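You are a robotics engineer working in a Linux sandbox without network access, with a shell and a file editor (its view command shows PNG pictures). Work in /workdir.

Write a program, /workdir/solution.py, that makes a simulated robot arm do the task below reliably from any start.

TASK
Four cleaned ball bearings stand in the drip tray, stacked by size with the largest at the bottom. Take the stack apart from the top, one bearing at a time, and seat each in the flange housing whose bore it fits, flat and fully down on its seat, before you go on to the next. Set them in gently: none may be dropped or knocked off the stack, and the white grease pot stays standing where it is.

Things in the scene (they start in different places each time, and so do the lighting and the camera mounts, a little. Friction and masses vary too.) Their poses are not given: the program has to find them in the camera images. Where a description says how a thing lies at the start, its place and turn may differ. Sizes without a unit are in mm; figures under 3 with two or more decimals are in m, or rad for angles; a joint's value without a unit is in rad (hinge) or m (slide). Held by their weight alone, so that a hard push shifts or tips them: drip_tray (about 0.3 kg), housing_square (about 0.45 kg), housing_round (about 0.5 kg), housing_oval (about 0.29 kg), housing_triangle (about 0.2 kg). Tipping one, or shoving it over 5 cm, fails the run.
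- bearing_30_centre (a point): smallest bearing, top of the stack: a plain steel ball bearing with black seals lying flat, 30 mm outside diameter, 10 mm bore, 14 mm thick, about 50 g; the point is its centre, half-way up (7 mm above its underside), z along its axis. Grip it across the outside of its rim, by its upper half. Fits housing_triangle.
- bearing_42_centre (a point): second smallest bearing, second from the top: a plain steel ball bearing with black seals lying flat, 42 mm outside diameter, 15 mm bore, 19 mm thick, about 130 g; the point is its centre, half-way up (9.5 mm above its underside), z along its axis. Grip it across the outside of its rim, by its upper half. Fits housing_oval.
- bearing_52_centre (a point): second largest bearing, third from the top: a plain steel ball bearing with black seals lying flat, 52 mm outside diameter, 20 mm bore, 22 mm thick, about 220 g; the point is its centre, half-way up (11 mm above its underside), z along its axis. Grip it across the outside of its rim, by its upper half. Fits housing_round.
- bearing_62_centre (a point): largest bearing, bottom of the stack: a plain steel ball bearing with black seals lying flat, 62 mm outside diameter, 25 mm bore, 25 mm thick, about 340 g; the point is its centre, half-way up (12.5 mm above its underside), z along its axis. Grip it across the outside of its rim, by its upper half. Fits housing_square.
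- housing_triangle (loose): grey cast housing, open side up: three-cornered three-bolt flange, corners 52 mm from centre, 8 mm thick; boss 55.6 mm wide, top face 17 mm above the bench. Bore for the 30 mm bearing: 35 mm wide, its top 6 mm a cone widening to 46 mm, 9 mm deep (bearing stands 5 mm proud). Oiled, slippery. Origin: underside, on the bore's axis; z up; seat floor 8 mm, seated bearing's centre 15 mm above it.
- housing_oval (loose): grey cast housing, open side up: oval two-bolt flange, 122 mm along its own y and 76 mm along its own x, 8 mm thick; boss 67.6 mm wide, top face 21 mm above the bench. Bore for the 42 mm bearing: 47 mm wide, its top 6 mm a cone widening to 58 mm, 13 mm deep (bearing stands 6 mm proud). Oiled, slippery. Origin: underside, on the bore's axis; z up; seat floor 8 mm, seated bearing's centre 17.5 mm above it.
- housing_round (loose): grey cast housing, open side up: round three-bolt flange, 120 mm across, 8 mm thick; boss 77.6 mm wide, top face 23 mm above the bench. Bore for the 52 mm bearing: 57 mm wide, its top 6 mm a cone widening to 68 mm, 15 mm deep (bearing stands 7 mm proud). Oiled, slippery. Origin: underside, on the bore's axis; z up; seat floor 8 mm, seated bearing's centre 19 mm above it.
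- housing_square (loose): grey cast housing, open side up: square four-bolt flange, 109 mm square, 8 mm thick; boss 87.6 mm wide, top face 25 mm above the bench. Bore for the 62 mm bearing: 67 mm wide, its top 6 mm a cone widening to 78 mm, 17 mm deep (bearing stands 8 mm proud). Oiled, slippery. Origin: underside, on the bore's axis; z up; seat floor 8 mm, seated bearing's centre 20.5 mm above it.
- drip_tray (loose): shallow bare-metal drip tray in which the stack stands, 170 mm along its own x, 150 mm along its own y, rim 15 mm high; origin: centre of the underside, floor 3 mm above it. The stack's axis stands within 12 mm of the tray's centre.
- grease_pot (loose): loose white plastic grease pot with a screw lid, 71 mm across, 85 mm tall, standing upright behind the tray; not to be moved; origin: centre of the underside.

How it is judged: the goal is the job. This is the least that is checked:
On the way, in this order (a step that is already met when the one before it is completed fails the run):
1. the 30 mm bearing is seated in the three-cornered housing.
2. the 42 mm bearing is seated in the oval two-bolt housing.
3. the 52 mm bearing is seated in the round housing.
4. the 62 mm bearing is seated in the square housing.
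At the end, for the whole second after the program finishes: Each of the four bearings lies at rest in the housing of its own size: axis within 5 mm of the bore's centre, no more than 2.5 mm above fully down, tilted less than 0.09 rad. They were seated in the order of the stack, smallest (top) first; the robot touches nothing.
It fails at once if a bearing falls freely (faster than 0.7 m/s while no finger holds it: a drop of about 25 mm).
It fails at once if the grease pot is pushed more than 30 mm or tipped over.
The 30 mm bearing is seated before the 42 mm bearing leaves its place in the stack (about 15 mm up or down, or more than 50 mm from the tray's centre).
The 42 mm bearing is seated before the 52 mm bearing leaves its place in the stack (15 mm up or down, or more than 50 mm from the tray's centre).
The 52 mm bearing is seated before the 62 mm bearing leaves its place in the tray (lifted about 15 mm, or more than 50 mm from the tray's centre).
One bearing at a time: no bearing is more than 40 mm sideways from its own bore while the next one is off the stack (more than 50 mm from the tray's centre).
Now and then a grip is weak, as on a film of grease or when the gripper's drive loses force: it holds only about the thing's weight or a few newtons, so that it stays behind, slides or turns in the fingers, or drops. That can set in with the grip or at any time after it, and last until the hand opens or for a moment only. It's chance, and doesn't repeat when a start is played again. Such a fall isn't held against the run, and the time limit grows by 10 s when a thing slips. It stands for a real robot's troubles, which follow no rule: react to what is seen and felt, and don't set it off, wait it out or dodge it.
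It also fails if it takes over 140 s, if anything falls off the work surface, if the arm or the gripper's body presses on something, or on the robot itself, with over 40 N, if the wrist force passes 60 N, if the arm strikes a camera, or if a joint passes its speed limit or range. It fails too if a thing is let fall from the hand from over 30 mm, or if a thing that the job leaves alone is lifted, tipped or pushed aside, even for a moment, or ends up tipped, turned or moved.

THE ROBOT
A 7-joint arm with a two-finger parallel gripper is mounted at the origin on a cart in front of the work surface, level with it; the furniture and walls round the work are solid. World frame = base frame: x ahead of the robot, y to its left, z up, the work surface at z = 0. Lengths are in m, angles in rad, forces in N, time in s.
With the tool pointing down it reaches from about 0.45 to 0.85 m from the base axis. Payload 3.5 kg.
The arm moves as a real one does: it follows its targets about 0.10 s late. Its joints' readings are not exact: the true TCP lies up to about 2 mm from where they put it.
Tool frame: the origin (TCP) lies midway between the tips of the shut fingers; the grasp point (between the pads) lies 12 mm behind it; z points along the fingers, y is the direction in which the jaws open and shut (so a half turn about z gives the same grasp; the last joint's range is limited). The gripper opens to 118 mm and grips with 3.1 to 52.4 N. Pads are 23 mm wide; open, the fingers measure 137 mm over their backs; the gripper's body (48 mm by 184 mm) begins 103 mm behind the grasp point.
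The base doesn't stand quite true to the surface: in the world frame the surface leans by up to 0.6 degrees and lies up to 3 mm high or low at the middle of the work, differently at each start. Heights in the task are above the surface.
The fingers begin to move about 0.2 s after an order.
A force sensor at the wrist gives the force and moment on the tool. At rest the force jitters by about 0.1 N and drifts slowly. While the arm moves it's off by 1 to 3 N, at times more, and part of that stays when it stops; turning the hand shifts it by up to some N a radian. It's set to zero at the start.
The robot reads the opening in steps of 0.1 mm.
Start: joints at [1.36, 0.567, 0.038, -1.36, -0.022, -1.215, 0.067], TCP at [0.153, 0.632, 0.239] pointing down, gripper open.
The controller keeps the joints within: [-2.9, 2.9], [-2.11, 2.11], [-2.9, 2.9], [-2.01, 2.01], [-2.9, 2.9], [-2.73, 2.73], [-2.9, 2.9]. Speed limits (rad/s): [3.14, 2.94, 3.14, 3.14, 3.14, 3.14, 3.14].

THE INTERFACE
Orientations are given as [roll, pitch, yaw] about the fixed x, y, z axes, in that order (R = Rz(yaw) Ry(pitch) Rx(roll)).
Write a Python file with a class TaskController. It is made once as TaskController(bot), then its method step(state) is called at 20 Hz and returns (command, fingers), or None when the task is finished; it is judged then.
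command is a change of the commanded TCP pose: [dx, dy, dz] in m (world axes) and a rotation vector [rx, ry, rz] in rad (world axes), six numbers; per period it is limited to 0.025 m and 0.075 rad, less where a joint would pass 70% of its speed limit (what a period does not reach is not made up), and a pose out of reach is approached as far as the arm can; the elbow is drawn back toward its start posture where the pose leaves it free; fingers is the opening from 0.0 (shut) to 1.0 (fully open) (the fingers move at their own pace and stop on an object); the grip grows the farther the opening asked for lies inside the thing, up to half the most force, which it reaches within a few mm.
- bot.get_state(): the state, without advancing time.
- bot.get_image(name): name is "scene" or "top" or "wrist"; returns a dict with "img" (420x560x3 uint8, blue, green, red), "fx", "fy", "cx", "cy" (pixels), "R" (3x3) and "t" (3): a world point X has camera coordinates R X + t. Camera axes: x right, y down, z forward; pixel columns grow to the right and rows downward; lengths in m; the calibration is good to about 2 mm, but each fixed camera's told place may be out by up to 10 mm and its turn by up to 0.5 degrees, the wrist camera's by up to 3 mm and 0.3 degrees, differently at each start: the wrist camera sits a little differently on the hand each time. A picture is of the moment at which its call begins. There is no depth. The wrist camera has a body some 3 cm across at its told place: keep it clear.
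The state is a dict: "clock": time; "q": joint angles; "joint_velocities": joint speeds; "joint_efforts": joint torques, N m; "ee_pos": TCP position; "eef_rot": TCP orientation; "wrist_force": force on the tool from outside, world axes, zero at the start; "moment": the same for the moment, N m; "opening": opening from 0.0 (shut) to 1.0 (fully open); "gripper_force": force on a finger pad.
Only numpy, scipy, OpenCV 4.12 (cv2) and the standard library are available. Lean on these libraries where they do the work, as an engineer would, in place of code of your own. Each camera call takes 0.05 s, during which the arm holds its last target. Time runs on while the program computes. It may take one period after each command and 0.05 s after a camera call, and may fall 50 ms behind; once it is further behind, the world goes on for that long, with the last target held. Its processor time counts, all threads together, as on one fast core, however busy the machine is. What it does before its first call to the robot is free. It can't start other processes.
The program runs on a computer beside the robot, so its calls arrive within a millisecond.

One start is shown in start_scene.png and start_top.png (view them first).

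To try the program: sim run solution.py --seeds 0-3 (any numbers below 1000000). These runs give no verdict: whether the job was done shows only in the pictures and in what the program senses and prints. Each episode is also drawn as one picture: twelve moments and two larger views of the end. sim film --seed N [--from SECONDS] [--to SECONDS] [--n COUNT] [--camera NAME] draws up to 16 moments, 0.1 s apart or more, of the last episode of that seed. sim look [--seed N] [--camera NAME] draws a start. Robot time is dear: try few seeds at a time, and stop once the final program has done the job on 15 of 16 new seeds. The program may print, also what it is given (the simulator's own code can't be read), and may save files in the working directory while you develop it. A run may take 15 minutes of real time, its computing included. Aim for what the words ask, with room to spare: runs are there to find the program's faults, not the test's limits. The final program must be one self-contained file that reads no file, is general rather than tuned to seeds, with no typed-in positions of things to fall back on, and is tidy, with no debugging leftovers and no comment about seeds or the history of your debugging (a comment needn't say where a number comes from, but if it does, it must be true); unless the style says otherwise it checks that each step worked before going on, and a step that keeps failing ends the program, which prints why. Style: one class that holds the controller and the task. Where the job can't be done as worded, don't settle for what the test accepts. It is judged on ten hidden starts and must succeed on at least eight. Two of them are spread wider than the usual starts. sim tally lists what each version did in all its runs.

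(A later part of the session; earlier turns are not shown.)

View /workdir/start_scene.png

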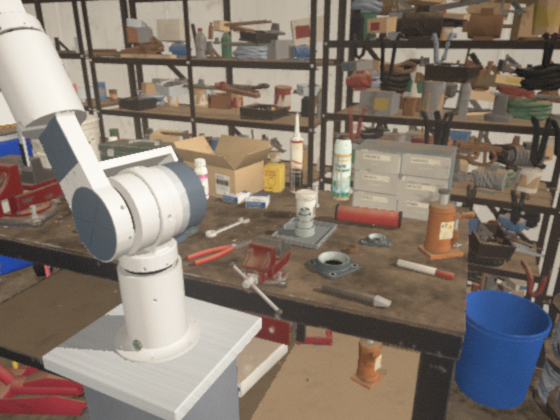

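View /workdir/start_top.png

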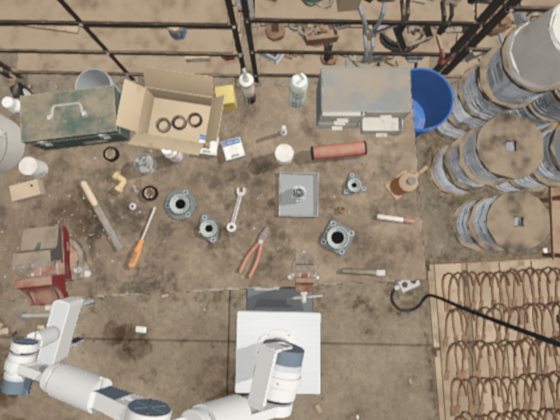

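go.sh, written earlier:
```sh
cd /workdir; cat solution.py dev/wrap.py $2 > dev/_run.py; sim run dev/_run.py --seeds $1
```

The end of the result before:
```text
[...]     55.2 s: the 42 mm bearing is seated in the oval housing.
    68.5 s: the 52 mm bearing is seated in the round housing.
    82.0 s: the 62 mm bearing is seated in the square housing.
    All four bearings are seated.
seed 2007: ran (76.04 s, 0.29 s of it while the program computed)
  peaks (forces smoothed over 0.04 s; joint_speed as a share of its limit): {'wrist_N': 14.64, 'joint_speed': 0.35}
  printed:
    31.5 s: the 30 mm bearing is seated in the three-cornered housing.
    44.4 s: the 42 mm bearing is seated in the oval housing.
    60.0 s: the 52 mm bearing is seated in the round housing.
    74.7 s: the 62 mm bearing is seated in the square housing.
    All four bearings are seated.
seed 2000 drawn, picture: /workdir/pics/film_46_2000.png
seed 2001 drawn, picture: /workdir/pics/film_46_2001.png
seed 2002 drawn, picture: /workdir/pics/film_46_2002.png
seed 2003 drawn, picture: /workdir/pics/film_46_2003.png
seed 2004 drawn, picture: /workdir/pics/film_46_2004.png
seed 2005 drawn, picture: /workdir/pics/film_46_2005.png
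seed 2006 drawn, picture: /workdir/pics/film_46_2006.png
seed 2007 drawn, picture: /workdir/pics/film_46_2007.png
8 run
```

```bash
cd /workdir && md5sum solution.py && sim run solution.py --seeds 2008-2015 2>&1 | tail -120
```

```bash
cd /workdir && ls pics | grep -E "_20[01][0-9]" ; cat dev/ends.py
```

```text
100b36763f054b3621a2bef54eb909cb  solution.py
seed 2008: ran (76.41 s, 0.31 s of it while the program computed)
  peaks (forces smoothed over 0.04 s; joint_speed as a share of its limit): {'wrist_N': 11.91, 'joint_speed': 0.35}
  printed:
    32.2 s: the 30 mm bearing is seated in the three-cornered housing.
    46.2 s: the 42 mm bearing is seated in the oval housing.
    60.5 s: the 52 mm bearing is seated in the round housing.
    75.1 s: the 62 mm bearing is seated in the square housing.
    All four bearings are seated.
seed 2009: ran (85.69 s, 0.29 s of it while the program computed)
  peaks (forces smoothed over 0.04 s; joint_speed as a share of its limit): {'wrist_N': 10.88, 'joint_speed': 0.35}
  printed:
    31.9 s: the 30 mm bearing is seated in the three-cornered housing.
    45.8 s: the 42 mm bearing is seated in the oval housing.
    60.8 s: the 52 mm bearing is seated in the round housing.
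    The 62 mm bearing slipped as it was lifted.
    84.3 s: the 62 mm bearing is seated in the square housing.
    All four bearings are seated.
seed 2010: ran (74.35 s, 0.3 s of it while the program computed)
  peaks (forces smoothed over 0.04 s; joint_speed as a share of its limit): {'wrist_N': 9.36, 'joint_speed': 0.35}
  printed:
    32.0 s: the 30 mm bearing is seated in the three-cornered housing.
    45.4 s: the 42 mm bearing is seated in the oval housing.
    59.0 s: the 52 mm bearing is seated in the round housing.
    73.0 s: the 62 mm bearing is seated in the square housing.
    All four bearings are seated.
seed 2011: ran (72.55 s, 0.3 s of it while the program computed)
  peaks (forces smoothed over 0.04 s; joint_speed as a share of its limit): {'wrist_N': 12.98, 'joint_speed': 0.35}
  printed:
    30.2 s: the 30 mm bearing is seated in the three-cornered housing.
    42.6 s: the 42 mm bearing is seated in the oval housing.
    56.0 s: the 52 mm bearing is seated in the round housing.
    71.2 s: the 62 mm bearing is seated in the square housing.
    All four bearings are seated.
seed 2012: ran (77.94 s, 0.29 s of it while the program computed)
  peaks (forces smoothed over 0.04 s; joint_speed as a share of its limit): {'wrist_N': 10.27, 'joint_speed': 0.36}
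  printed:
    32.5 s: the 30 mm bearing is seated in the three-cornered housing.
    46.6 s: the 42 mm bearing is seated in the oval housing.
    62.3 s: the 52 mm bearing is seated in the round housing.
    76.6 s: the 62 mm bearing is seated in the square housing.
    All four bearings are seated.
seed 2013: ran (81.1 s, 0.3 s of it while the program computed)
  peaks (forces smoothed over 0.04 s; joint_speed as a share of its limit): {'wrist_N': 11.71, 'joint_speed': 0.35}
  printed:
    31.1 s: the 30 mm bearing is seated in the three-cornered housing.
    43.5 s: the 42 mm bearing is seated in the oval housing.
    56.8 s: the 52 mm bearing is seated in the round housing.
    The 62 mm bearing slipped as it was lifted.
    79.8 s: the 62 mm bearing is seated in the square housing.
    All four bearings are seated.
seed 2014: ran (72.9 s, 0.3 s of it while the program computed)
  peaks (forces smoothed over 0.04 s; joint_speed as a share of its limit): {'wrist_N': 16.33, 'joint_speed': 0.35}
  printed:
    29.4 s: the 30 mm bearing is seated in the three-cornered housing.
    42.8 s: the 42 mm bearing is seated in the oval housing.
    56.2 s: the 52 mm bearing is seated in the round housing.
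    71.5 s: the 62 mm bearing is seated in the square housing.
    All four bearings are seated.
seed 2015: ran (85.31 s, 0.31 s of it while the program computed)
  peaks (forces smoothed over 0.04 s; joint_speed as a share of its limit): {'wrist_N': 8.81, 'joint_speed': 0.34}
  printed:
    43.8 s: the 30 mm bearing is seated in the three-cornered housing.
    58.2 s: the 42 mm bearing is seated in the oval housing.
    71.5 s: the 52 mm bearing is seated in the round housing.
    84.0 s: the 62 mm bearing is seated in the square housing.
    All four bearings are seated.
seed 2008 drawn, picture: /workdir/pics/film_54_2008.png
seed 2009 drawn, picture: /workdir/pics/film_54_2009.png
seed 2010 drawn, picture: /workdir/pics/film_54_2010.png
seed 2011 drawn, picture: /workdir/pics/film_54_2011.png
seed 2012 drawn, picture: /workdir/pics/film_54_2012.png
seed 2013 drawn, picture: /workdir/pics/film_54_2013.png
seed 2014 drawn, picture: /workdir/pics/film_54_2014.png
seed 2015 drawn, picture: /workdir/pics/film_54_2015.png
8 run
```

```text
film_46_2000.png
film_46_2001.png
film_46_2002.png
film_46_2003.png
film_46_2004.png
film_46_2005.png
film_46_2006.png
film_46_2007.png
film_54_2008.png
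film_54_2009.png
film_54_2010.png
film_54_2011.png
film_54_2012.png
film_54_2013.png
film_54_2014.png
film_54_2015.png
import cv2,sys,numpy as np
T=[]
for f in sys.argv[1:]:
    im=cv2.imread(f); w=im[675:1125,0:600]; t=im[675:1125,600:1200]
    a=cv2.resize(t[110:320,140:460],None,fx=2,fy=2,interpolation=cv2.INTER_CUBIC); b=cv2.resize(w[120:330,250:400],None,fx=2,fy=2)
    x=np.hstack([a,b]); x=np.clip(x*1.4,0,255).astype('u1'); cv2.putText(x,f[-8:-4],(5,25),0,.9,(0,255,255),2); T.append(x)
cv2.imwrite('m.png',np.vstack([np.hstack(T[i:i+2]) for i in range(0,len(T),2)]))
```

```bash
cd /workdir && python3 dev/ends.py pics/film_46_200?.png && mv m.png m1.png && python3 dev/ends.py pics/film_54_20??.png && mv m.png m2.png && sim tally | tail -40
```

View /workdir/m1.png

View /workdir/m2.png

```text
versions 1-4: 4 runs
version 5, dev/_run.py: 4 runs, on seeds 0-3; peak wrist force 29 N, highest fall 0 mm, largest shift of a thing to be left alone 0 mm
version 6, dev/_run.py: 6 runs, on seeds 2,4,50,55,61,76; peak wrist force 19 N, highest fall 0 mm, largest shift of a thing to be left alone 0 mm
version 7, dev/_run.py: 3 runs, on seeds 10-12; peak wrist force 65 N, highest fall 53 mm, largest shift of a thing to be left alone 4 mm
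version 8, dev/_run.py: 3 runs, on seeds 11-13; peak wrist force 12 N, highest fall 52 mm, largest shift of a thing to be left alone 0 mm
version 9, dev/_run.py: 2 runs, on seeds 1,13; peak wrist force 21 N, highest fall 48 mm, largest shift of a thing to be left alone 0 mm
version 10, dev/_run.py: 3 runs, on seeds 20-22; peak wrist force 19 N, highest fall 20 mm, largest shift of a thing to be left alone 0 mm
version 11, solution.py: 8 runs, on seeds 1000-1007; peak wrist force 22 N, highest fall 0 mm, largest shift of a thing to be left alone 0 mm
version 12, dev/_run.py: 2 runs, on seeds 11-12; peak wrist force 17 N, highest fall 42 mm, largest shift of a thing to be left alone 37 mm
version 13, dev/_run.py: 1 runs, on seeds 5; peak wrist force 41 N, highest fall 54 mm, largest shift of a thing to be left alone 12 mm
version 14, dev/_run.py: 1 runs, on seeds 5; peak wrist force 11 N, highest fall 54 mm, largest shift of a thing to be left alone 12 mm
version 15, dev/_run.py: 1 runs, on seeds 5; peak wrist force 13 N, highest fall 55 mm, largest shift of a thing to be left alone 12 mm
version 16, solution.py as it stands: 16 runs, on seeds 2000-2015; peak wrist force 19 N, highest fall 3 mm, largest shift of a thing to be left alone 0 mm
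```

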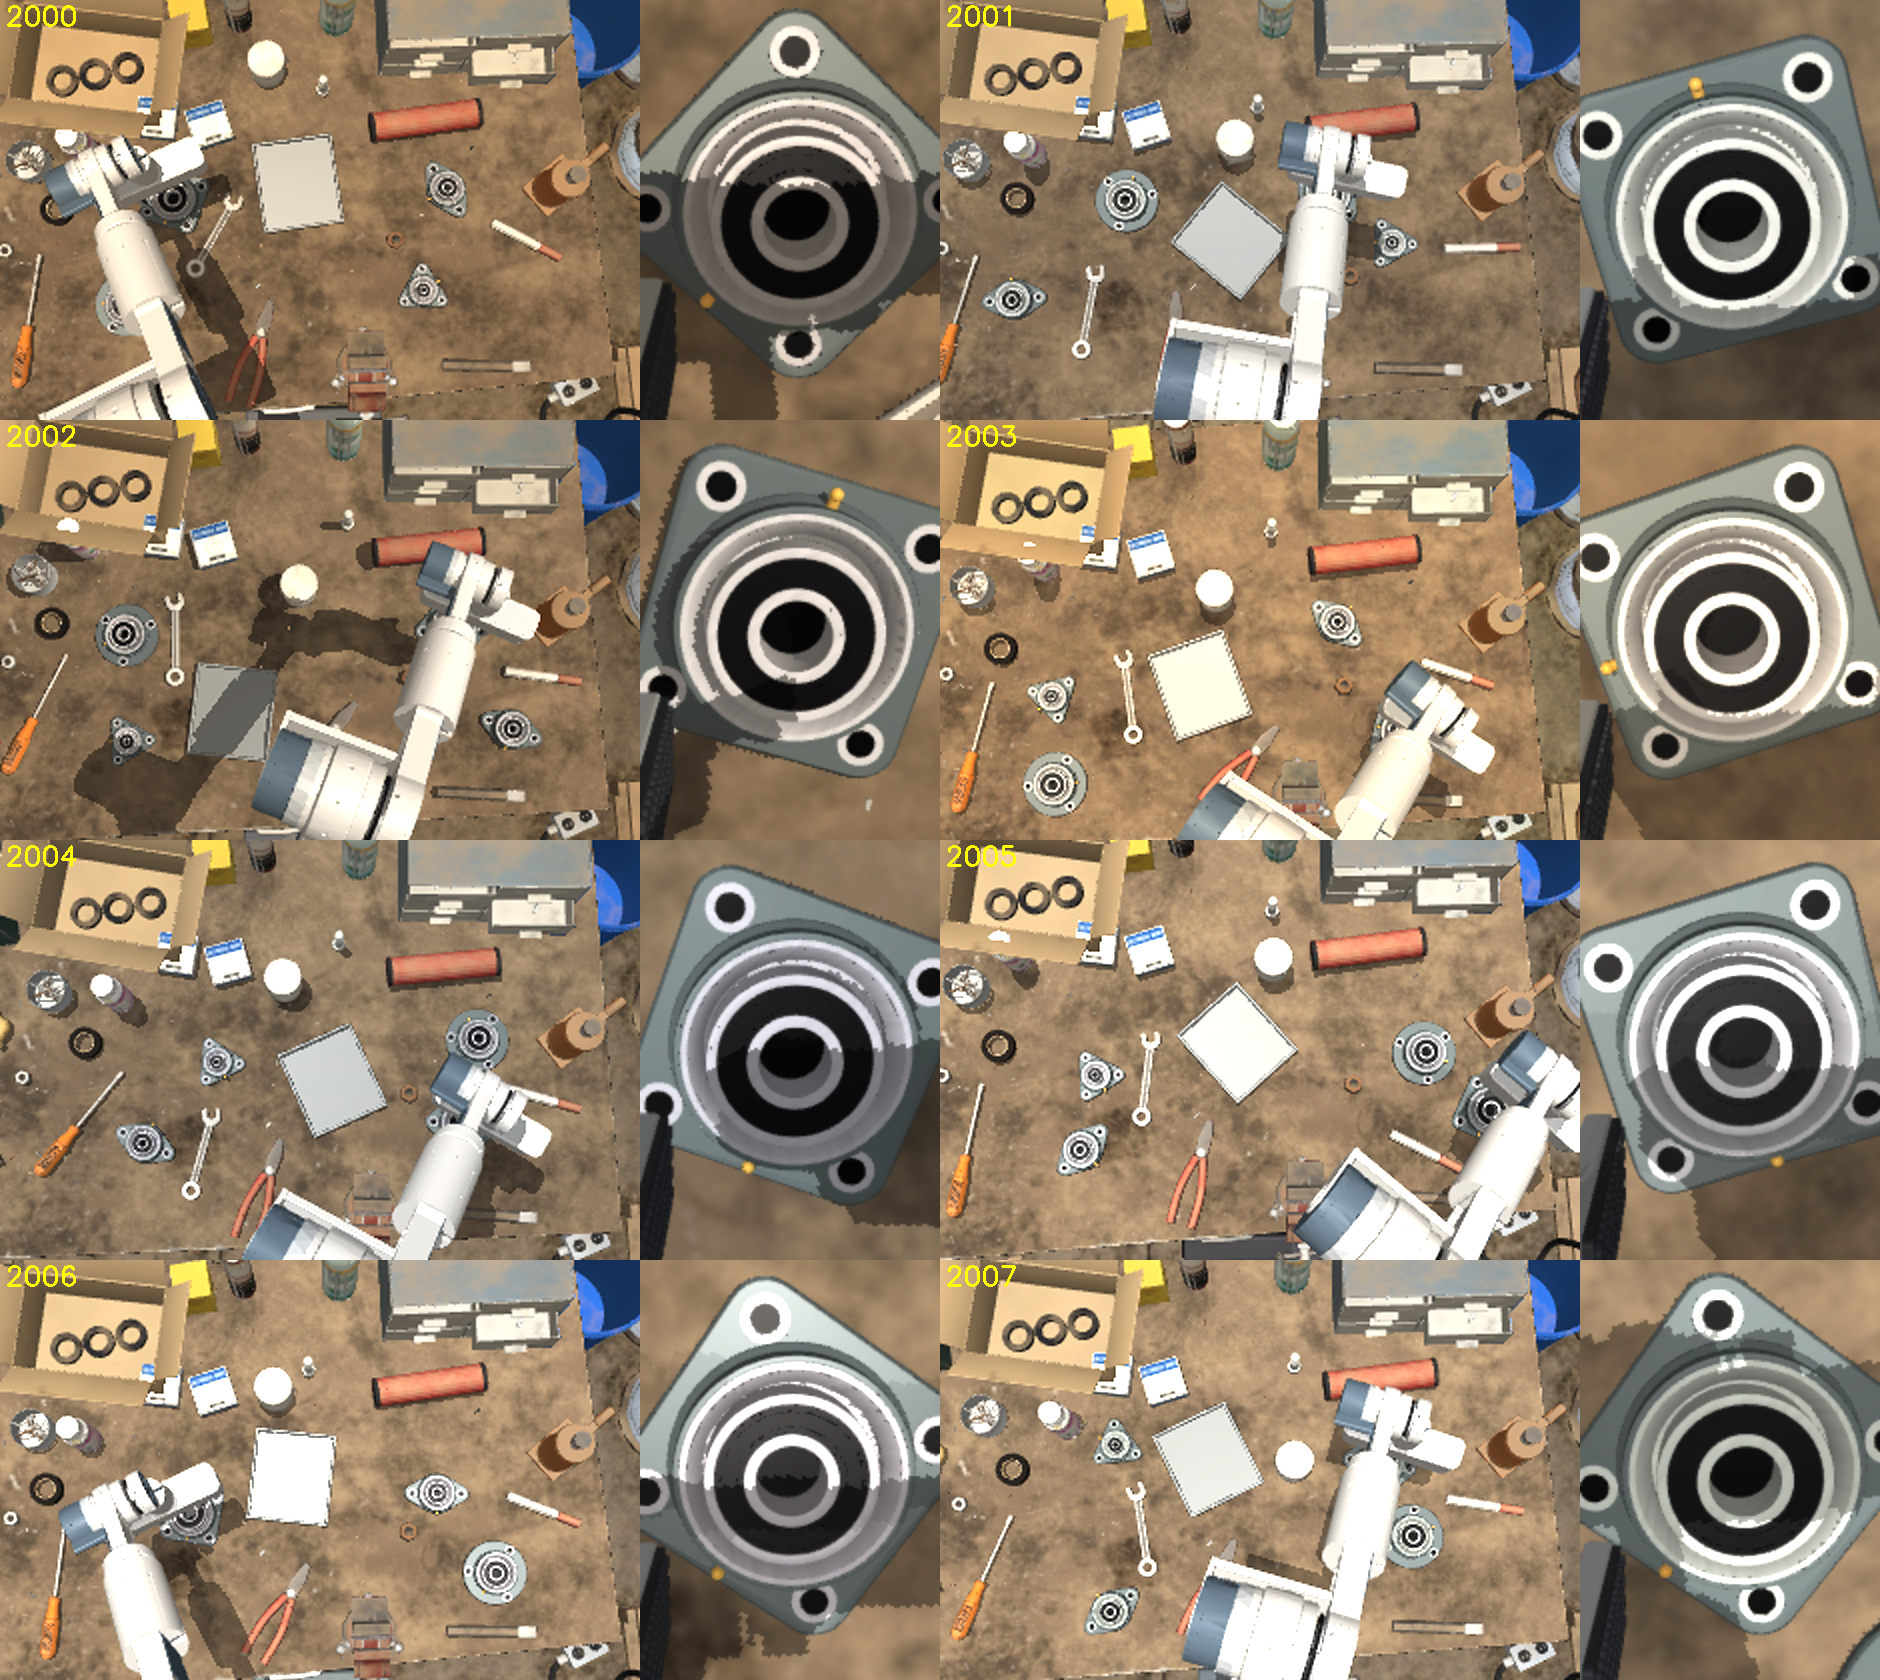

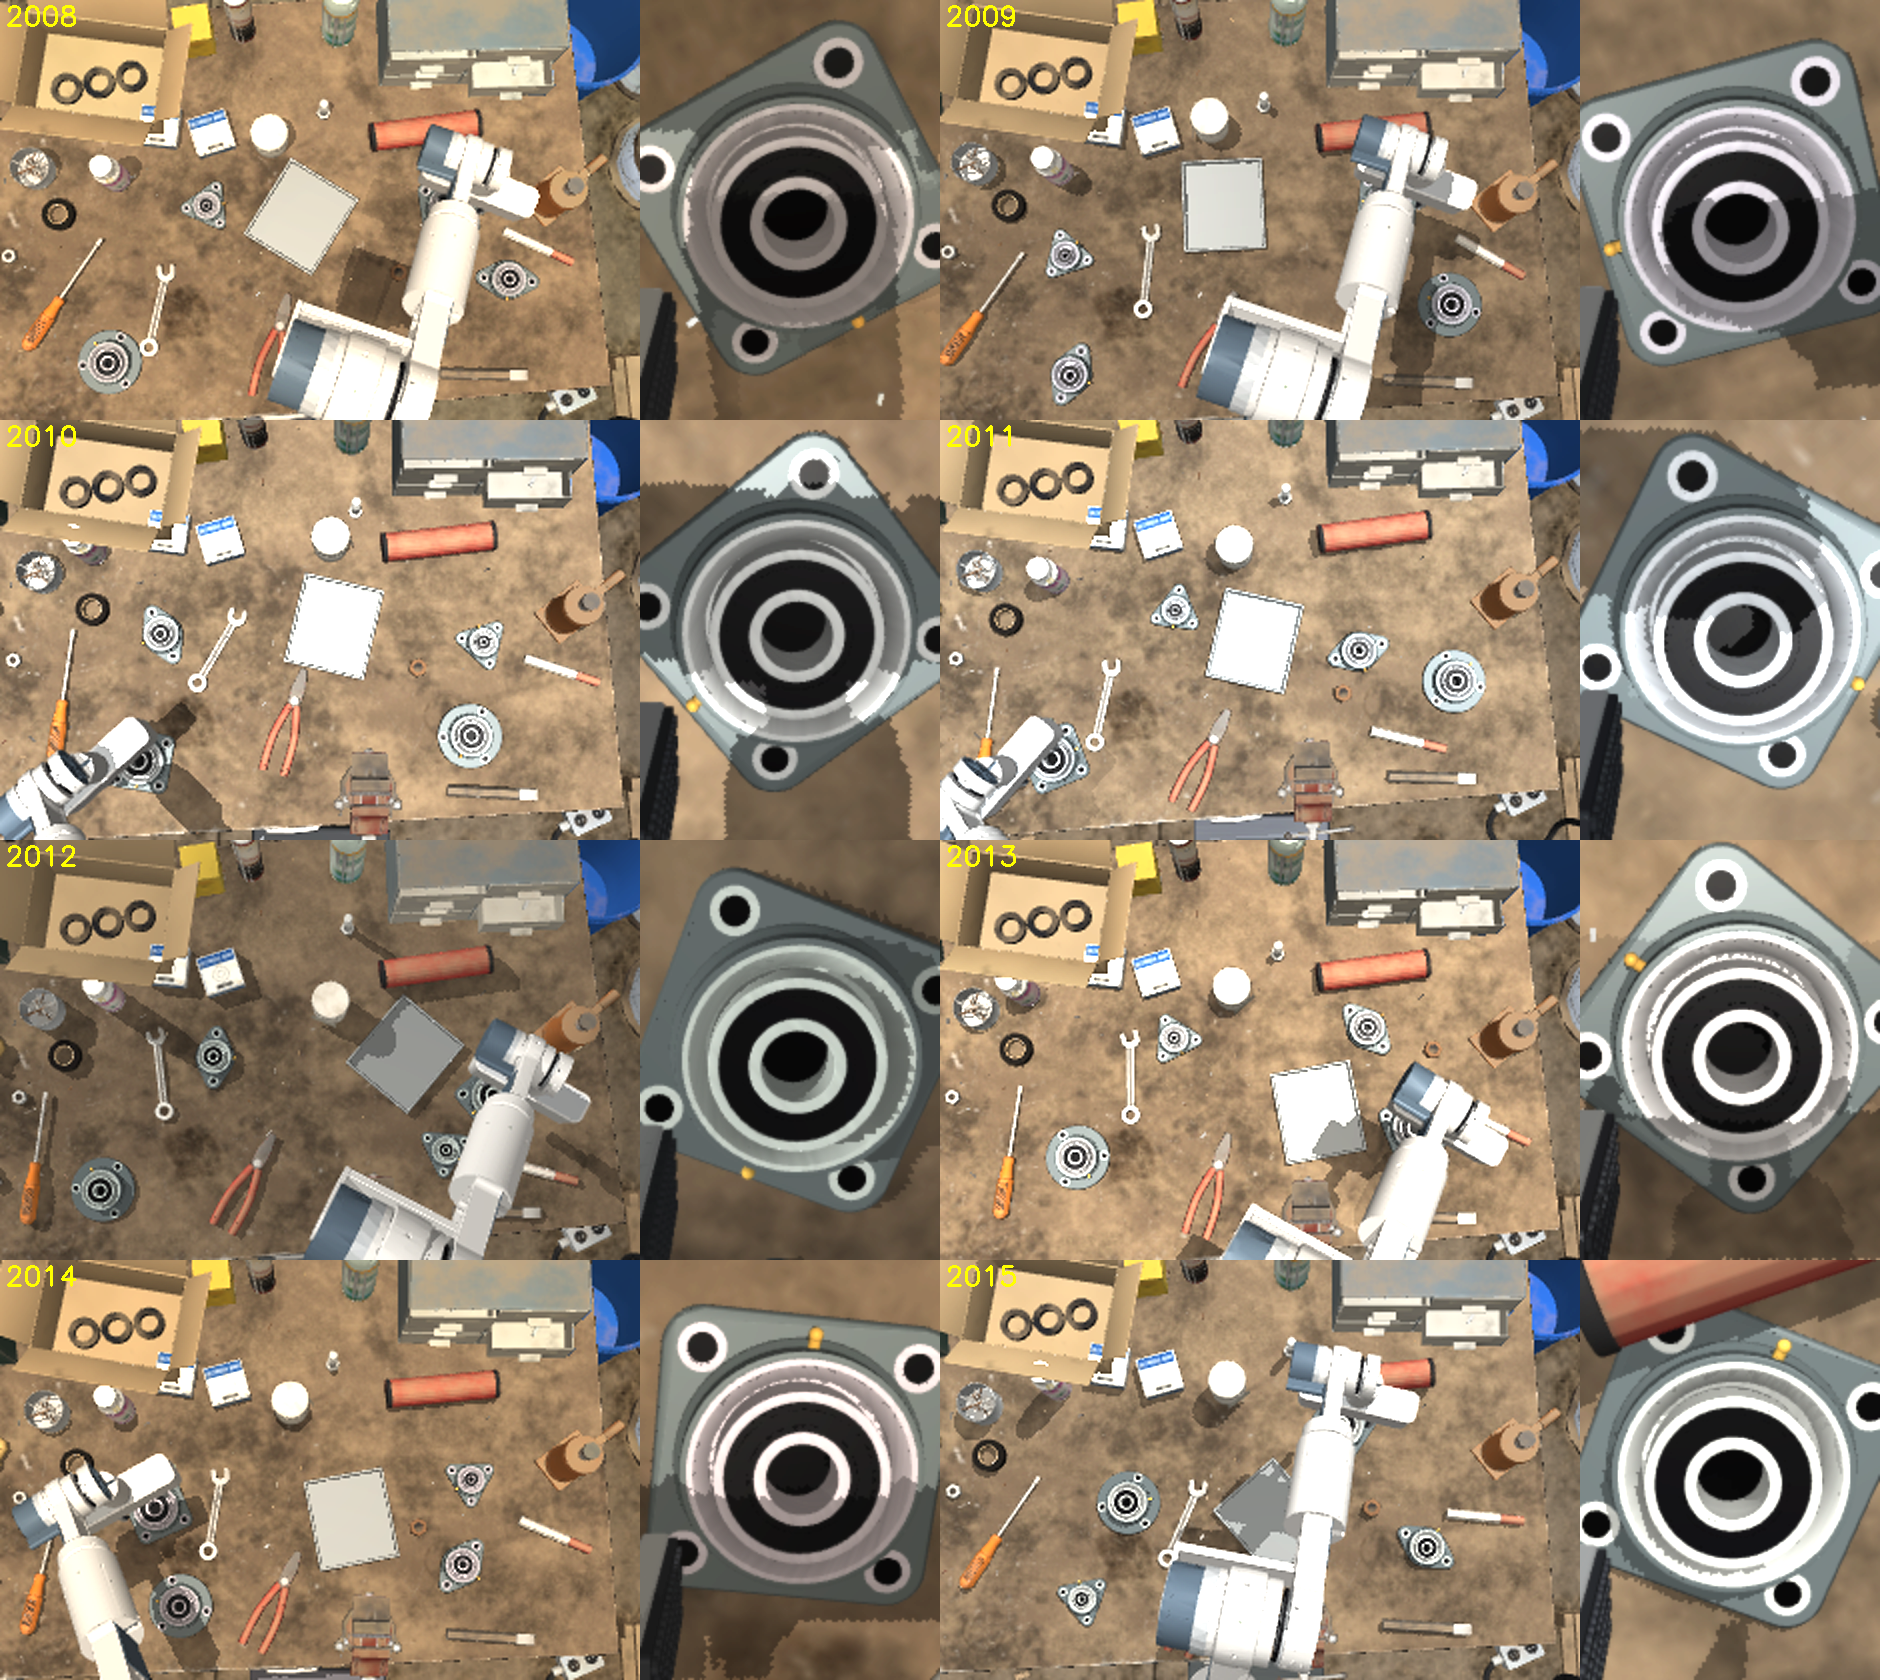

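```bash
cd /workdir && sim film --seed 2015 --from 2 --to 36 --n 16 --camera top; ls -t pics | head -30; cat dev/go.sh dev/rim.py dev/edge.py; ls dev
```

```bash
cd /workdir && cat solution.py
```

```text
picture: /workdir/pics/part_6_2015.png
part_6_2015.png
film_54_2015.png
film_54_2014.png
film_54_2013.png
film_54_2012.png
film_54_2011.png
film_54_2010.png
film_54_2009.png
film_54_2008.png
film_46_2007.png
film_46_2006.png
film_46_2005.png
film_46_2004.png
film_46_2003.png
film_46_2002.png
film_46_2001.png
film_46_2000.png
film_38_5.png
film_37_5.png
part_5_5.png
part_4_5.png
film_36_5.png
film_35_12.png
film_35_11.png
film_33_1007.png
film_33_1006.png
film_33_1005.png
film_33_1004.png
film_33_1003.png
film_33_1002.png
cd /workdir; cat solution.py dev/wrap.py $2 > dev/_run.py; sim run dev/_run.py --seeds $1

_W=TaskController
class TaskController(_W):
    def _carry(s,part,held,place):
        if part.name in s.done_fake or len(s.done_fake)>=2: return (yield from super()._carry(part,held,place))
        s.done_fake.add(part.name)
        rng=np.random.default_rng(int(s.stack[0]*1e6)+len(s.done_fake)); k=rng.integers(4); a=s.tray_turn+k*np.pi/2; d=np.array([np.cos(a),np.sin(a)])
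        p=s.tray+d*(TRAY_HALF[k%2]-.75*part.radius)+np.array([-d[1],d[0]])*rng.uniform(-.04,.04)
        yield from s._move([np.r_[s.pos[:2],.09],np.r_[p,.09]]); yield from s._wait(.2)
        print(f"   {s.state['clock']:.1f} FAKE DROP",(s.pos*1e3).round()); s.gap=2*part.radius+.006; yield from s._wait(.5); s.lost_at=s.pos
        return False
    def _run(s):
        s.parts_all=s.parts
        try:
            yield from s._survey()
            for part in s.parts[:2]: yield from s._fit_bearing(part)
        except RuntimeError as e: print('Stopped',e)

_W=TaskController
class TaskController(_W):
    def _carry(s,part,held,place):
        if part.name in s.done_fake or s.parts.index(part) not in s.which: return (yield from super()._carry(part,held,place))
        s.done_fake.add(part.name)
        spot=np.r_[s._clear_spot(),s.stack[2]]; turn=np.copysign(np.pi/2,spot[1])
        yield from s._travel(np.r_[spot[:2],.125],s._facing(spot,turn))
        yield from s._move([np.r_[spot[:2],.125]],s._facing(spot,turn,1.35))
        yield from s._move([np.r_[spot[:2],.088]],speed=.05); yield from s._wait(.3)
        print(f"   {s.state['clock']:.1f} FAKE DROP",(s.pos*1e3).round()); s.gap=2*part.radius+.008; yield from s._wait(.6); s.lost_at=s.pos
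        yield from s._move([np.r_[spot[:2],.125]],s._facing(spot,turn))
        return False
    def _run(s):
        try:
            yield from s._survey(); s.which=(0,)
            for part in s.parts[:1]: yield from s._fit_bearing(part)
        except RuntimeError as e: print('Stopped',e)
_run.py
an1.py
an2.py
an3.py
an4.py
an5.py
core.py
drop.py
edge.py
ends.py
fk.py
go.sh
own.py
p0.py
p1.py
p3.py
reg.py
replay.py
replay2.py
rim.py
t3.py
test_off.py
top.py
top2.py
v1.py
wrap.py
```

```text
"""Take a stack of four ball bearings apart and seat each in the housing that fits it.

The overhead camera gives the rough layout. The wrist camera then measures the black
disc in each housing's floor and the black seal of each bearing; being circles of known
size, these give a full pose from one picture. The wrist force sensor finds the seat.
"""
from collections import deque
from types import SimpleNamespace as Record

import cv2
import numpy as np
from scipy.ndimage import map_coordinates, uniform_filter1d
from scipy.optimize import least_squares
from scipy.spatial.transform import Rotation

MM = 0.001
UP = np.array([0.0, 0.0, 1.0])
PERIOD = 0.05

# Top of the stack first. Bearing: outside diameter, bore, thickness, and how far it stands
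# proud when seated. Housing: diameter of the black disc in its floor, number of bolts,
# and the radii of the bolt circle, of the lobes round the bolts and of the flange's body.
SIZES_MM = (
    ("three-cornered", 30, 10, 14, 5, 22.7, 3, 40.0, 12.0, 28),
    ("oval", 42, 15, 19, 6, 31.5, 2, 46.0, 15.0, 38),
    ("round", 52, 20, 22, 7, 41.4, 3, 50.4, 0.0, 60),
    ("square", 62, 25, 25, 8, 51.4, 4, 55.9, 15.0, 44),
)
SEAL_SPAN = (0.24, 0.78)      # the seal's edges, as shares of the way from bore to rim
SEAT_HEIGHT = 8 * MM
BOLT_HOLE = 4.5 * MM          # radius, roughly
BOSS_WALL = 12.8 * MM         # radius of the boss less that of its bearing
TRAY_HALF = np.array([85, 75]) * MM
TRAY_FLOOR, TRAY_RIM = 3 * MM, 15 * MM
POT_RADIUS, POT_HEIGHT = 35.5 * MM, 85 * MM

FULL_GAP = 118 * MM
PAD_HALF_WIDTH = 11.5 * MM
OPEN_BY, SQUEEZE_BY = 10 * MM, 9 * MM     # finger gap asked for, against the diameter
FINGER_DELAY = 0.25           # s until the fingers have followed an order
FIRM_GRIP = 15.0              # N on a pad
BUMP_FORCE = 20.0             # N of unexpected force that stops a move

MAP_CELL = 3 * MM             # the overhead picture is redrawn as a map with this cell
WORK_RADII = (0.40, 0.86)     # distances from the base between which the arm can work
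INNER_REACH = 0.48            # routes keep this far from the base
EASY_REACH = (0.51, 0.68)     # radii at which the hand has room to lean
TOOL_LENGTH = 0.34            # from the wrist joint to the fingertips
WRIST_REACH = 0.80            # with the wrist further out, the elbow comes close to straight
TRAVEL_HEIGHT = 0.125         # of the empty fingertips
SEARCH_HEIGHT = 0.225
CARRY_HEIGHT = 0.030          # of a carried bearing's underside, above the seats
LYING, STANDING = (0.0, 0.9), (0.9, 1.8)  # ranges of a bearing's tilt
MOST_LEAN = 0.4               # a bearing tilted further is laid flat before it is seated
ATTEMPTS = 6


class TaskController:
    """The task is a generator that moves a reference pose; step() makes the arm follow it."""

    def __init__(self, bot):
        self.bot = bot
        self.state = bot.get_state()
        self.pos, self.rot = self._tool_pose()
        self.gap = FULL_GAP
        self.recent = deque([self.pos] * 3, maxlen=3)
        self.trim = np.zeros(3)
        self.catch_up = np.zeros(6)
        self.camera_shift = np.zeros(3)       # correction of the wrist camera's place, tool axes
        self.parts = [self._describe(*row) for row in SIZES_MM]
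        for i, part in enumerate(self.parts):
            part.below = self.parts[i + 1:]
            part.stack_top = TRAY_FLOOR + sum(p.thick for p in self.parts[i:])
        self.tray = self.tray_turn = self.pot = self.clear_bench = None
        self.lost_at = None                   # where the hand was when a bearing fell from it
        self.stack = np.zeros(3)              # the bench under the stack's axis, once measured
        self.task = self._run()

    def step(self, state):
        self.state = state
        pos, rot = self.pos + self.trim, self.rot
        self.catch_up = np.zeros(6)
        try:
            next(self.task)
        except StopIteration:
            return None
        # Leaky feedback against joint friction, relative to the reference as the arm lags it.
        self.trim = 0.75 * self.trim + 0.3 * np.clip(self._tracking_error(), -4 * MM, 4 * MM)
        self.recent.append(self.pos)
        command = np.r_[self.pos + self.trim - pos, (self.rot * rot.inv()).as_rotvec()]
        return command + self.catch_up, float(np.clip(self.gap / FULL_GAP, 0.0, 1.0))

    @staticmethod
    def _describe(shape, outside, bore, thick, proud, disc, bolts, bolt_circle, lobe, body):
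        return Record(
            name=f"{outside} mm bearing", housing=f"{shape} housing",
            radius=outside * MM / 2, thick=thick * MM, proud=proud * MM,
            depth=(1.0 + 0.6 * proud) * MM,   # a grip this deep keeps the fingertips off the boss
            seal=[(bore + share * (outside - bore)) * MM / 2 for share in SEAL_SPAN],
            disc=disc * MM / 2, bolts=bolts, bolt_circle=bolt_circle * MM,
            lobe=lobe * MM, body=body * MM,
            seat=None, seat_in_doubt=False, seated=False, blocked_yaws=[])

    # ------------------------------------------------------------------ the task

    def _run(self):
        try:
            yield from self._survey()
            for part in self.parts:
                yield from self._fit_bearing(part)
            print("All four bearings are seated.")
        except RuntimeError as reason:
            print(f"Stopped: {reason}.")

    def _survey(self):
        """Find the tray, the pot and the housings, and calibrate the wrist camera."""
        places = self._read_layout(self.bot.get_image("top"))
        self.gap = 0.75 * FULL_GAP
        rough = {}
        for part in sorted(self.parts, key=lambda p: -self._azimuth(places[p.name][0])):
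            for place in places[part.name]:
                yield from self._travel(np.r_[place, TRAVEL_HEIGHT], self._facing(place))
                if self._measure_seat(part, place):
                    rough[part.name] = place
                    break
            else:
                raise RuntimeError(f"the {part.housing} was not found")
        map_error = np.mean([p.seat[:2] - rough[p.name] for p in self.parts], axis=0)
        self.tray, self.pot = self.tray + map_error, self.pot + map_error
        self.clear_bench = self.clear_bench[0] + map_error, self.clear_bench[1]
        yield from self._calibrate()
        for part in self.parts:
            part.seat = part.seat + self._facing(part.seat).apply(self.camera_shift)

    def _calibrate(self):
        """Get the camera's sideways error from two turns of the hand, and its height from a touch."""
        part = self.parts[0]
        guess = np.r_[self.tray, part.stack_top]
        turns, centres = [], []
        for turn in (np.pi / 2, 0.0, -np.pi / 2, -np.pi / 4, np.pi / 4):
            found = yield from self._look_at(part, guess, turn)
            if found is not None:
                guess = found.centre
                turns.append(self._tool_pose()[1].as_matrix())
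                centres.append(guess)
            if len(centres) == 2:
                break
        else:
            raise RuntimeError("the top of the stack was not found in the tray")
        self.camera_shift[:2] = np.linalg.solve((turns[0] - turns[1])[:2, :2],
                                                (centres[1] - centres[0])[:2])
        top = centres[1] + turns[1] @ self.camera_shift
        self.gap = part.radius
        yield from self._move([top + 15 * MM * UP], speed=0.1)
        yield from self._settle()
        yield from self._move([top + 6 * MM * UP], speed=0.03)
        if not (yield from self._touch_down(12 * MM, force=1.5)):
            raise RuntimeError("the top of the stack was not felt where it was seen")
        felt = self.state["ee_pos"][2]
        self.camera_shift[2] = top[2] - felt
        self.stack = np.r_[top[:2], felt - part.stack_top]
        yield from self._move([self.pos + 15 * MM * UP], speed=0.08)

    def _fit_bearing(self, part):
        """Pick the bearing from wherever it lies and seat it, until it is seen to be seated."""
        guess = self.stack + part.stack_top * UP
        for attempt in range(ATTEMPTS + 1):
            found = yield from self._locate(part, guess)
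            if self._is_seated(part, found):
                part.seated = True
                print(f"{self.state['clock']:.1f} s: the {part.name} is seated in the {part.housing}.")
                return
            if attempt == ATTEMPTS:
                break
            for other in self.parts:
                if attempt and np.linalg.norm((other.seat - found.centre)[:2]) < 0.1:
                    other.seat_in_doubt = True
            if self._tilt(found.axis) > MOST_LEAN:
                guess = yield from self._lay_flat(part, found)
                continue
            held = yield from self._pick(part, found, wary=attempt > 0)
            guess = found.centre if held is None else (yield from self._deliver(part, held))
        raise RuntimeError(f"the {part.name} was not seated in {ATTEMPTS} attempts")

    def _is_seated(self, part, found):
        error = found.centre - (part.seat + part.thick * UP)
        return (np.hypot(*error[:2]) < part.radius and abs(error[2]) < 2.5 * MM
                and self._tilt(found.axis) < 0.06)

    def _locate(self, part, guess):
        """Measure the bearing at the guessed place; search for it if there is none or it is wrong."""
        if guess is not None:
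            found = yield from self._look_at(part, guess)
            if found is not None:
                return found
        here = np.r_[(self.lost_at if guess is None else guess)[:2], 0.0]
        # Slanted views show the face of a bearing that stands on its rim.
        views = [(here, 0.0, 0.0)] + [(here, turn, 0.45) for turn in (0.0, 0.9, 1.7, -0.9, -1.7)]
        views += [(place, 0.0, 0.0) for place in [self.stack] + [p.seat for p in self.parts]]
        for place, turn, slant in views:
            if self.pos[2] < TRAVEL_HEIGHT:
                yield from self._move([np.r_[self.pos[:2], TRAVEL_HEIGHT]], speed=0.3)
            self.gap = FULL_GAP
            yield from self._travel(*self._viewpoint(place, turn, slant))
            camera = self._picture()
            lying, standing = (self._see_loose_bearing(camera, part, t) for t in (LYING, STANDING))
            if lying or standing:
                centre = (lying or standing).centre
                if not WORK_RADII[0] < np.hypot(*centre[:2]) < WORK_RADII[1]:
                    raise RuntimeError(f"the {part.name} has rolled out of reach")
                # Only a view from above tells the two apart for certain.
                found = (yield from self._look_at(part, centre, turn)) or standing
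                if found is not None:
                    return found
        raise RuntimeError(f"the {part.name} was lost and could not be found again")

    def _look_at(self, part, guess, turn=0.0):
        """The bearing's top face, seen from above, if it lies near the guess."""
        self.gap = max(self.gap, 2 * part.radius + OPEN_BY)
        yield from self._travel(np.r_[guess[:2], TRAVEL_HEIGHT], self._facing(guess, turn))
        return self._see_bearing(self._picture(), part, guess, [0.05, 0.05, 0.014])

    def _pick(self, part, found, wary):
        """Grip the rim and lift a little. Returns the bearing's pose in the hand, or None."""
        self.gap = 2 * part.radius + OPEN_BY
        yaw, rot = self._choose_grip(part, found)
        above, near = found.centre + 0.04 * found.axis, found.centre + 10 * MM * found.axis
        if wary:
            yield from self._move([np.r_[above[:2], self.pos[2]]], rot)
        yield from self._move([above, near], rot, speed=0.1 if wary else 0.2)
        yield from self._settle()
        found = self._see_bearing(self._picture(), part, found.centre, 8 * MM) or found
        if not (yield from self._move([found.centre + rot.apply([0, 0, part.depth])],
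                                      speed=0.018 if wary else 0.035, stop_force=5.0)):
            print(f"The fingers were stopped on their way down beside the {part.name}.")
            part.blocked_yaws.append(yaw)
            yield from self._move([self.pos + 15 * MM * found.axis], speed=0.08)
            return None
        yield from self._close_on(part)
        if not self._grips_firmly(part):
            print(f"The grip on the {part.name} is weak.")
            yield from self._release(part)
            return None
        # Fingers that slide off a bearing jolt as they pass its edge, hence the high force limit.
        lift = part.depth + 4 * MM
        yield from self._move([self.pos + lift * UP], speed=0.03, stop_force=40.0)
        yield from self._settle()
        held = self._see_in_hand(part)
        if (held is not None and self._grips_firmly(part)
                and -held.centre[2] > part.depth - 2 * MM):
            return held
        print(f"The {part.name} slipped as it was lifted.")
        if self._holds(part):
            yield from self._touch_down(lift, force=2.5)
        yield from self._release(part)
        return None

    def _deliver(self, part, held):
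        """Carry the bearing to its housing and lower it in. Returns where its top should now be."""
        for _ in range(2):
            if part.seat_in_doubt:
                # With the hand toward the middle, the camera sees the housing past the bearing.
                aside = self._facing(part.seat).apply([0, np.copysign(0.09, part.seat[1]), 0])
                if not (yield from self._carry(part, held, part.seat + aside)):
                    break
                self._measure_seat(part, part.seat[:2])
            if not (yield from self._carry(part, held, part.seat)):
                break
            held = self._see_in_hand(part) or held
            goal, rot = self._pose_for(held, part.seat + part.thick * UP)
            goal[2] = max(goal[2], part.seat[2] + part.thick - part.proud)
            yield from self._move([np.r_[goal[:2], self.pos[2]]], rot, speed=0.05)
            if (yield from self._move([goal + 3.5 * MM * UP], speed=0.045, stop_force=6.0,
                                      carrying=part)):
                yield from self._touch_down(9 * MM, force=2.5)
            if not self._holds(part) or self.state["ee_pos"][2] < goal[2] + 3 * MM:
                yield from self._release(part)
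                return part.seat + part.thick * UP
            print(f"The {part.name} met the {part.housing} above its seat.")
            part.seat_in_doubt = True
        else:
            return (yield from self._set_aside(part, held))
        print(f"The {part.name} slipped out of the fingers on the way.")
        return None

    def _carry(self, part, held, place):
        """Bring the bearing, level, to hover over a place. False if it is lost on the way."""
        goal, rot = self._pose_for(held, place + (CARRY_HEIGHT + part.thick) * UP)
        if not (yield from self._move(self._carry_route(part, goal), rot, speed=0.25, carrying=part)):
            return False
< truncated lines 291-567 >
..."""Pull the reference back from ahead of the tool to a little behind it."""
        self.pos = self._tool_pose()[0] + 0.8 * MM * load / np.linalg.norm(load)
        self.recent.extend([self.pos] * 3)

    # ------------------------------------------------------------------ overhead camera

    @staticmethod
    def _project(camera, points):
        local = points @ camera["R"].T + camera["t"]
        return (camera["fx"] * local[..., 0] / local[..., 2] + camera["cx"],
                camera["fy"] * local[..., 1] / local[..., 2] + camera["cy"])

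    def _read_layout(self, camera):
        """Place the tray and the pot; return each housing's likely places, the best first."""
        cells = np.stack(np.meshgrid(np.arange(0.1, 1.05, MAP_CELL), np.arange(-0.7, 0.7, MAP_CELL),
                                     indexing="ij"), axis=-1)
        radii = np.linalg.norm(cells, axis=-1)
        in_reach = (radii > WORK_RADII[0]) & (radii < WORK_RADII[1])

        def level(height):
            u, v = self._project(camera, np.dstack([cells, np.full(radii.shape, height)]))
            return cv2.remap(camera["img"], np.float32(u), np.float32(v), cv2.INTER_LINEAR).astype("f4")

        def peak(score):
            return cells[np.unravel_index(score.argmax(), score.shape)]

        def away_from(place, distance):
            return np.linalg.norm(cells - place, axis=-1) > distance

        bench = level(0.01)
        hue = bench / (bench.sum(2, keepdims=True) + 30)
        bare = ((np.linalg.norm(hue - np.median(hue[in_reach], axis=0), axis=2) < 0.045)
                & (np.linalg.norm(hue - cv2.GaussianBlur(hue, (0, 0), 5), axis=2) < 0.02))
        room = cv2.distanceTransform(np.uint8(bare), cv2.DIST_L2, 5) * MAP_CELL
        self.clear_bench = cells[in_reach], room[in_reach]

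        greyness = hue[..., 0] - hue[..., 2]
        u, v = self._grid(0.13, MAP_CELL)
        turns = np.radians(np.arange(0, 180, 6))
        shapes = [(abs(u * np.cos(a) + v * np.sin(a)) < TRAY_HALF[0])
                  & (abs(v * np.cos(a) - u * np.sin(a)) < TRAY_HALF[1]) for a in turns]
        scores = [self._match(greyness, shape) * in_reach for shape in shapes]
        best = int(np.argmax([score.max() for score in scores]))
        self.tray, self.tray_turn = peak(scores[best]), turns[best]

        lid = np.hypot(*self._grid(POT_RADIUS + 0.012, MAP_CELL)) < POT_RADIUS
        self.pot = peak(self._match(level(POT_HEIGHT).min(2), lid) * ~away_from(self.tray, 0.3))

        blue = np.ascontiguousarray(bench[..., 0])
        scores = {part.name: np.max([self._match(blue, self._draw_housing(part, turn)) for turn in
                                     np.arange(0, 2 * np.pi / part.bolts, 0.2)], axis=0)
                  * in_reach * away_from(self.tray, 0.08) for part in self.parts}
        places, free = {}, np.ones_like(in_reach)
        while len(places) < len(scores):
            name = max((n for n in scores if n not in places), key=lambda n: (scores[n] * free).max())
            places[name] = [peak(scores[name] * free)]
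            free &= away_from(places[name][0], 0.06)
        for name, score in scores.items():
            for _ in range(2):
                score *= away_from(places[name][-1], 0.06)
                places[name].append(peak(score))
        return places

    @staticmethod
    def _match(image, template):
        score = cv2.matchTemplate(np.float32(image), np.float32(template), cv2.TM_CCOEFF_NORMED)
        return np.pad(score, len(template) // 2)

    @staticmethod
    def _grid(half_width, cell):
        steps = np.arange(-round(half_width / cell), round(half_width / cell) + 1) * cell
        return np.meshgrid(steps, steps, indexing="ij")

    def _draw_housing(self, part, turn):
        """A housing's brightness from above: grey flange, bright bore and bolt seats, black holes."""
        u, v = self._grid(max(part.bolt_circle + part.lobe, part.body) + 6 * MM, MM)
        middle = len(u) // 2
        angles = turn + 2 * np.pi * np.arange(part.bolts) / part.bolts
        bolts = part.bolt_circle * np.c_[np.cos(angles), np.sin(angles)]
        to_centre = np.hypot(u, v)
        to_bolt = np.min([np.hypot(u - x, v - y) for x, y in bolts], axis=0)
        picture = np.full(u.shape, 0.35, "f4")
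        flange = cv2.findNonZero(np.uint8((to_centre < part.body) | (to_bolt < part.lobe)))
        cv2.fillConvexPoly(picture, cv2.convexHull(flange), 0.58)
        picture[(to_centre < part.radius + 9 * MM) | (to_bolt < 9 * MM)] = 0.95
        picture[(to_centre < part.disc) | (to_bolt < 4.5 * MM)] = 0.1
        stride = round(MAP_CELL / MM)
        return cv2.GaussianBlur(picture, (0, 0), 3)[middle % stride::stride, middle % stride::stride]

    # ------------------------------------------------------------------ wrist camera

    def _picture(self):
        """A wrist picture with its corrected calibration."""
        self.state = self.bot.get_state()
        camera = dict(self.bot.get_image("wrist"))
        camera["place"] = -camera["R"].T @ camera["t"] + self._tool_pose()[1].apply(self.camera_shift)
        camera["t"] = -camera["R"] @ camera["place"]
        camera["grey"] = camera["img"].mean(2, dtype="f4")
        return camera

    def _measure_seat(self, part, place):
        """Set the centre of the housing's seat from the disc in its floor. False if it is not seen."""
        camera = self._picture()
        disc = self._find_circles(camera, [(part.disc, True)], np.r_[place, SEAT_HEIGHT],
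                                  [0.045, 0.045, 0.02])
        if disc is None:
            return False
        # The bolt holes lie level with the disc, and their wider circle gives a truer distance.
        sight, spans = disc.centre - camera["place"], []
        for outline, dark_inside in self._ellipses(camera["grey"] < 60):
            rough = self._rough_pose(camera, self._rays(camera, *outline.T), BOLT_HOLE)[0]
            if dark_inside and np.linalg.norm(rough - disc.centre) < 0.15:
                hole = self._refine(camera, [(BOLT_HOLE, True)], rough, UP, level=True)
                if hole is not None:
                    ray = hole.centre - camera["place"]
                    spans.append(np.linalg.norm(ray * sight[2] / ray[2] - sight) / part.bolt_circle)
        spans = [span for span in spans if abs(span - 1) < 0.03]
        part.seat = camera["place"] + sight / (np.median(spans) if spans else 1.0)
        part.seat_in_doubt = False
        return True

    def _see_bearing(self, camera, part, near, within, tilts=LYING):
        """The centre and axis of the bearing's visible face."""
        seal = [(part.seal[0], False), (part.seal[1], True)]
        return self._find_circles(camera, seal, near, within, tilts)

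    def _see_loose_bearing(self, camera, part, tilts):
        """A bearing of another size would seem to be far above or below any possible height."""
        lowest = self.stack[2] + part.thick - 12 * MM
        highest = self.stack[2] + max(part.stack_top + 12 * MM, part.thick + 0.038)
        return self._see_bearing(camera, part, np.r_[self.pos[:2], (lowest + highest) / 2],
                                 [0.5, 0.5, (highest - lowest) / 2], tilts)

    def _see_in_hand(self, part):
        """The bearing's top face in tool axes, if it is seen between the fingers and not askew."""
        found = self._see_bearing(self._picture(), part, self.pos + part.depth * UP, 15 * MM)
        if found is None or found.axis @ self.rot.apply(-UP) < np.cos(MOST_LEAN):
            return None
        return self._in_tool_axes(found)

    def _in_tool_axes(self, face):
        pos, rot = self._tool_pose()
        return Record(centre=rot.inv().apply(face.centre - pos), axis=rot.inv().apply(face.axis))

    def _find_circles(self, camera, circles, near, within, tilts=None):
        """The pose of concentric circles, given as (radius, dark inside), in a box round near.

        Their tilt lies in the range tilts; without one they are taken to be level."""
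        level = tilts is None
        within = np.broadcast_to(within, 3)
        for seeds in self._seeds(camera, circles, near, within):
            fits = []
            for centre, axes in seeds:
                if np.all(abs(centre - near) < within + 0.1 * np.linalg.norm(centre - camera["place"])):
                    fits += [self._refine(camera, circles, centre, axis, level)
                             for axis in ([UP] if level else axes)]
            fits = [f for f in fits if f is not None and np.all(abs(f.centre - near) < within)
                    and (level or tilts[0] <= self._tilt(f.axis) < tilts[1])]
            if fits:
                # An ellipse is the picture of two poses. One that is square to the hand is hardly
                # a coincidence; otherwise the better fit decides.
                square = self.rot.apply(-UP)
                return min(fits, key=lambda f: (f.axis @ square < np.cos(0.1), f.misfit))
        return None

    def _seeds(self, camera, circles, near, within):
        """Batches of rough poses: from the outlines of black regions, then from a template."""
        for threshold in (30, 50, 75, 105):
            yield [self._rough_pose(camera, self._rays(camera, *outline.T), radius)
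                   for outline, dark_inside in self._ellipses(camera["grey"] < threshold)
                   for radius, dark in circles if dark == dark_inside]
        # Where glare meets shadow no threshold works, but the contrast across the edges remains.
        cell, outermost = 0.7 * MM, circles[-1][0] + 3 * MM
        x, y = self._grid(outermost + min(within[0], 0.06), cell)
        points = near + np.dstack([x, y, np.zeros_like(x)])
        u, v = self._project(camera, points)
        plan = map_coordinates(camera["grey"], [v, u], order=1, mode="nearest")
        distance = np.hypot(*self._grid(outermost, cell)) / MM
        template = sum((1 if dark else -1) * (distance - r / MM) * np.exp(-(distance - r / MM) ** 2 / 2)
                       for r, dark in circles)
        score = self._match(np.log(plan + 20), template)
        yield [(points[np.unravel_index(score.argmax(), score.shape)], [UP])]

    @staticmethod
    def _ellipses(dark):
        """The elliptical borders of dark regions, each with whether the dark is inside it."""
        contours, tree = cv2.findContours(np.uint8(dark), cv2.RETR_CCOMP, cv2.CHAIN_APPROX_NONE)
        angles = np.linspace(0, 2 * np.pi, 24, endpoint=False)
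        for i, contour in enumerate(contours):
            if not 16 < len(contour) < 500:
                continue
            (u, v), (width, height), turn = cv2.fitEllipse(contour)
            area = np.pi * width * height / 4
            if min(width, height) > 0.35 * max(width, height) and \
                    abs(cv2.contourArea(contour) - area) < 0.08 * area:
                points = (width * np.cos(angles) + 1j * height * np.sin(angles)) / 2
                points = points * np.exp(1j * np.radians(turn))
                yield np.c_[u + points.real, v + points.imag], tree[0, i, 3] < 0

    @staticmethod
    def _rays(camera, u, v):
        rays = np.c_[(u - camera["cx"]) / camera["fx"], (v - camera["cy"]) / camera["fy"],
                     np.ones(len(u))] @ camera["R"]
        return rays / np.linalg.norm(rays, axis=1, keepdims=True)

    @staticmethod
    def _rough_pose(camera, rays, radius):
        """A circle's centre and its possible axes, from rays spread evenly round its outline."""
        sight = rays.mean(0) / np.linalg.norm(rays.mean(0))
        spread, directions = np.linalg.eigh(np.cov(rays.T, bias=True))
        minor, major = np.sqrt(2 * spread[1:])
        lean = np.arccos(minor / major)
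        axes = [-sight * np.cos(lean) + side * directions[:, 1] * np.sin(lean) for side in (-1, 1)]
        return camera["place"] + sight * radius / major, [axis for axis in axes if axis[2] > -0.4]

    def _refine(self, camera, circles, centre, axis, level):
        """Fit the circles to the edges near them. None unless most of each is seen and fits."""
        sight = camera["place"] - centre
        distance = np.linalg.norm(sight)
        pixel = distance / camera["fx"] / np.sqrt(max(axis @ sight / distance, 0.3))
        across = np.linalg.svd(axis[None])[2][1:]

        def pose(x):
            normal = axis if level else axis + x[3:] @ across
            return x[:3], normal / np.linalg.norm(normal)

        def misfit(x, rays, radii):
            middle, normal = pose(x)
            reach = (middle - camera["place"]) @ normal / (rays @ normal)
            hits = camera["place"] + rays * reach[:, None]
            return (np.linalg.norm(hits - middle, axis=1) - radii) / pixel

        x = centre if level else np.r_[centre, 0.0, 0.0]
        for _ in range(2):
            edges = [self._edge_rays(camera, *pose(x), *circle, pixel) for circle in circles]
            if any(rays is None for rays in edges):
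                return None
            radii = np.concatenate([np.full(len(e), c[0]) for e, c in zip(edges, circles)])
            fit = least_squares(misfit, x, args=(np.vstack(edges), radii), loss="soft_l1",
                                f_scale=0.2, x_scale="jac", ftol=1e-4, max_nfev=15)
            x = fit.x
        if np.percentile(abs(fit.fun), 75) > 0.4:
            return None
        return Record(centre=x[:3], axis=pose(x)[1], misfit=np.mean(np.minimum(abs(fit.fun), 0.5)))

    def _edge_rays(self, camera, centre, axis, radius, dark_inside, pixel):
        """Rays to where black turns to steel along a circle, or None if too little of it shows."""
        angles = np.linspace(0, 2 * np.pi, 64, endpoint=False)
        spokes = Rotation.align_vectors([axis], [UP])[0].apply(
            np.c_[np.cos(angles), np.sin(angles), np.zeros(len(angles))])
        radii = radius + np.linspace(-2.25, 2.25, 19) * (pixel if dark_inside else -pixel)
        u, v = self._project(camera, centre + spokes[:, None] * radii[:, None])
        profiles = map_coordinates(camera["grey"], [v, u], order=1)
        black, steel = profiles[:, :4].min(1), profiles[:, 9:].max(1)
        halfway = (black + steel) / 2
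        after = np.argmax(profiles > halfway[:, None], axis=1)
        uncovered = steel > 0.85 * np.percentile(steel, 30)     # a finger pad can hide the thin rim
        blue, red = (map_coordinates(camera["img"][..., c], [v[:, 14], u[:, 14]], output="f4", order=1)
                     for c in (0, 2))
        colourless = abs(red - blue) < 0.15 * (red + blue)
        rows = np.flatnonzero(uncovered & colourless & (steel > 1.5 * black + 25) & (after > 0))
        if len(rows) < 0.6 * len(angles):
            return None
        low, high = profiles[rows, after[rows] - 1], profiles[rows, after[rows]]
        index = after[rows] - (high - halfway[rows]) / (high - low)
        edge = centre + spokes[rows] * np.interp(index, np.arange(len(radii)), radii)[:, None]
        return self._rays(camera, *self._project(camera, edge))
```

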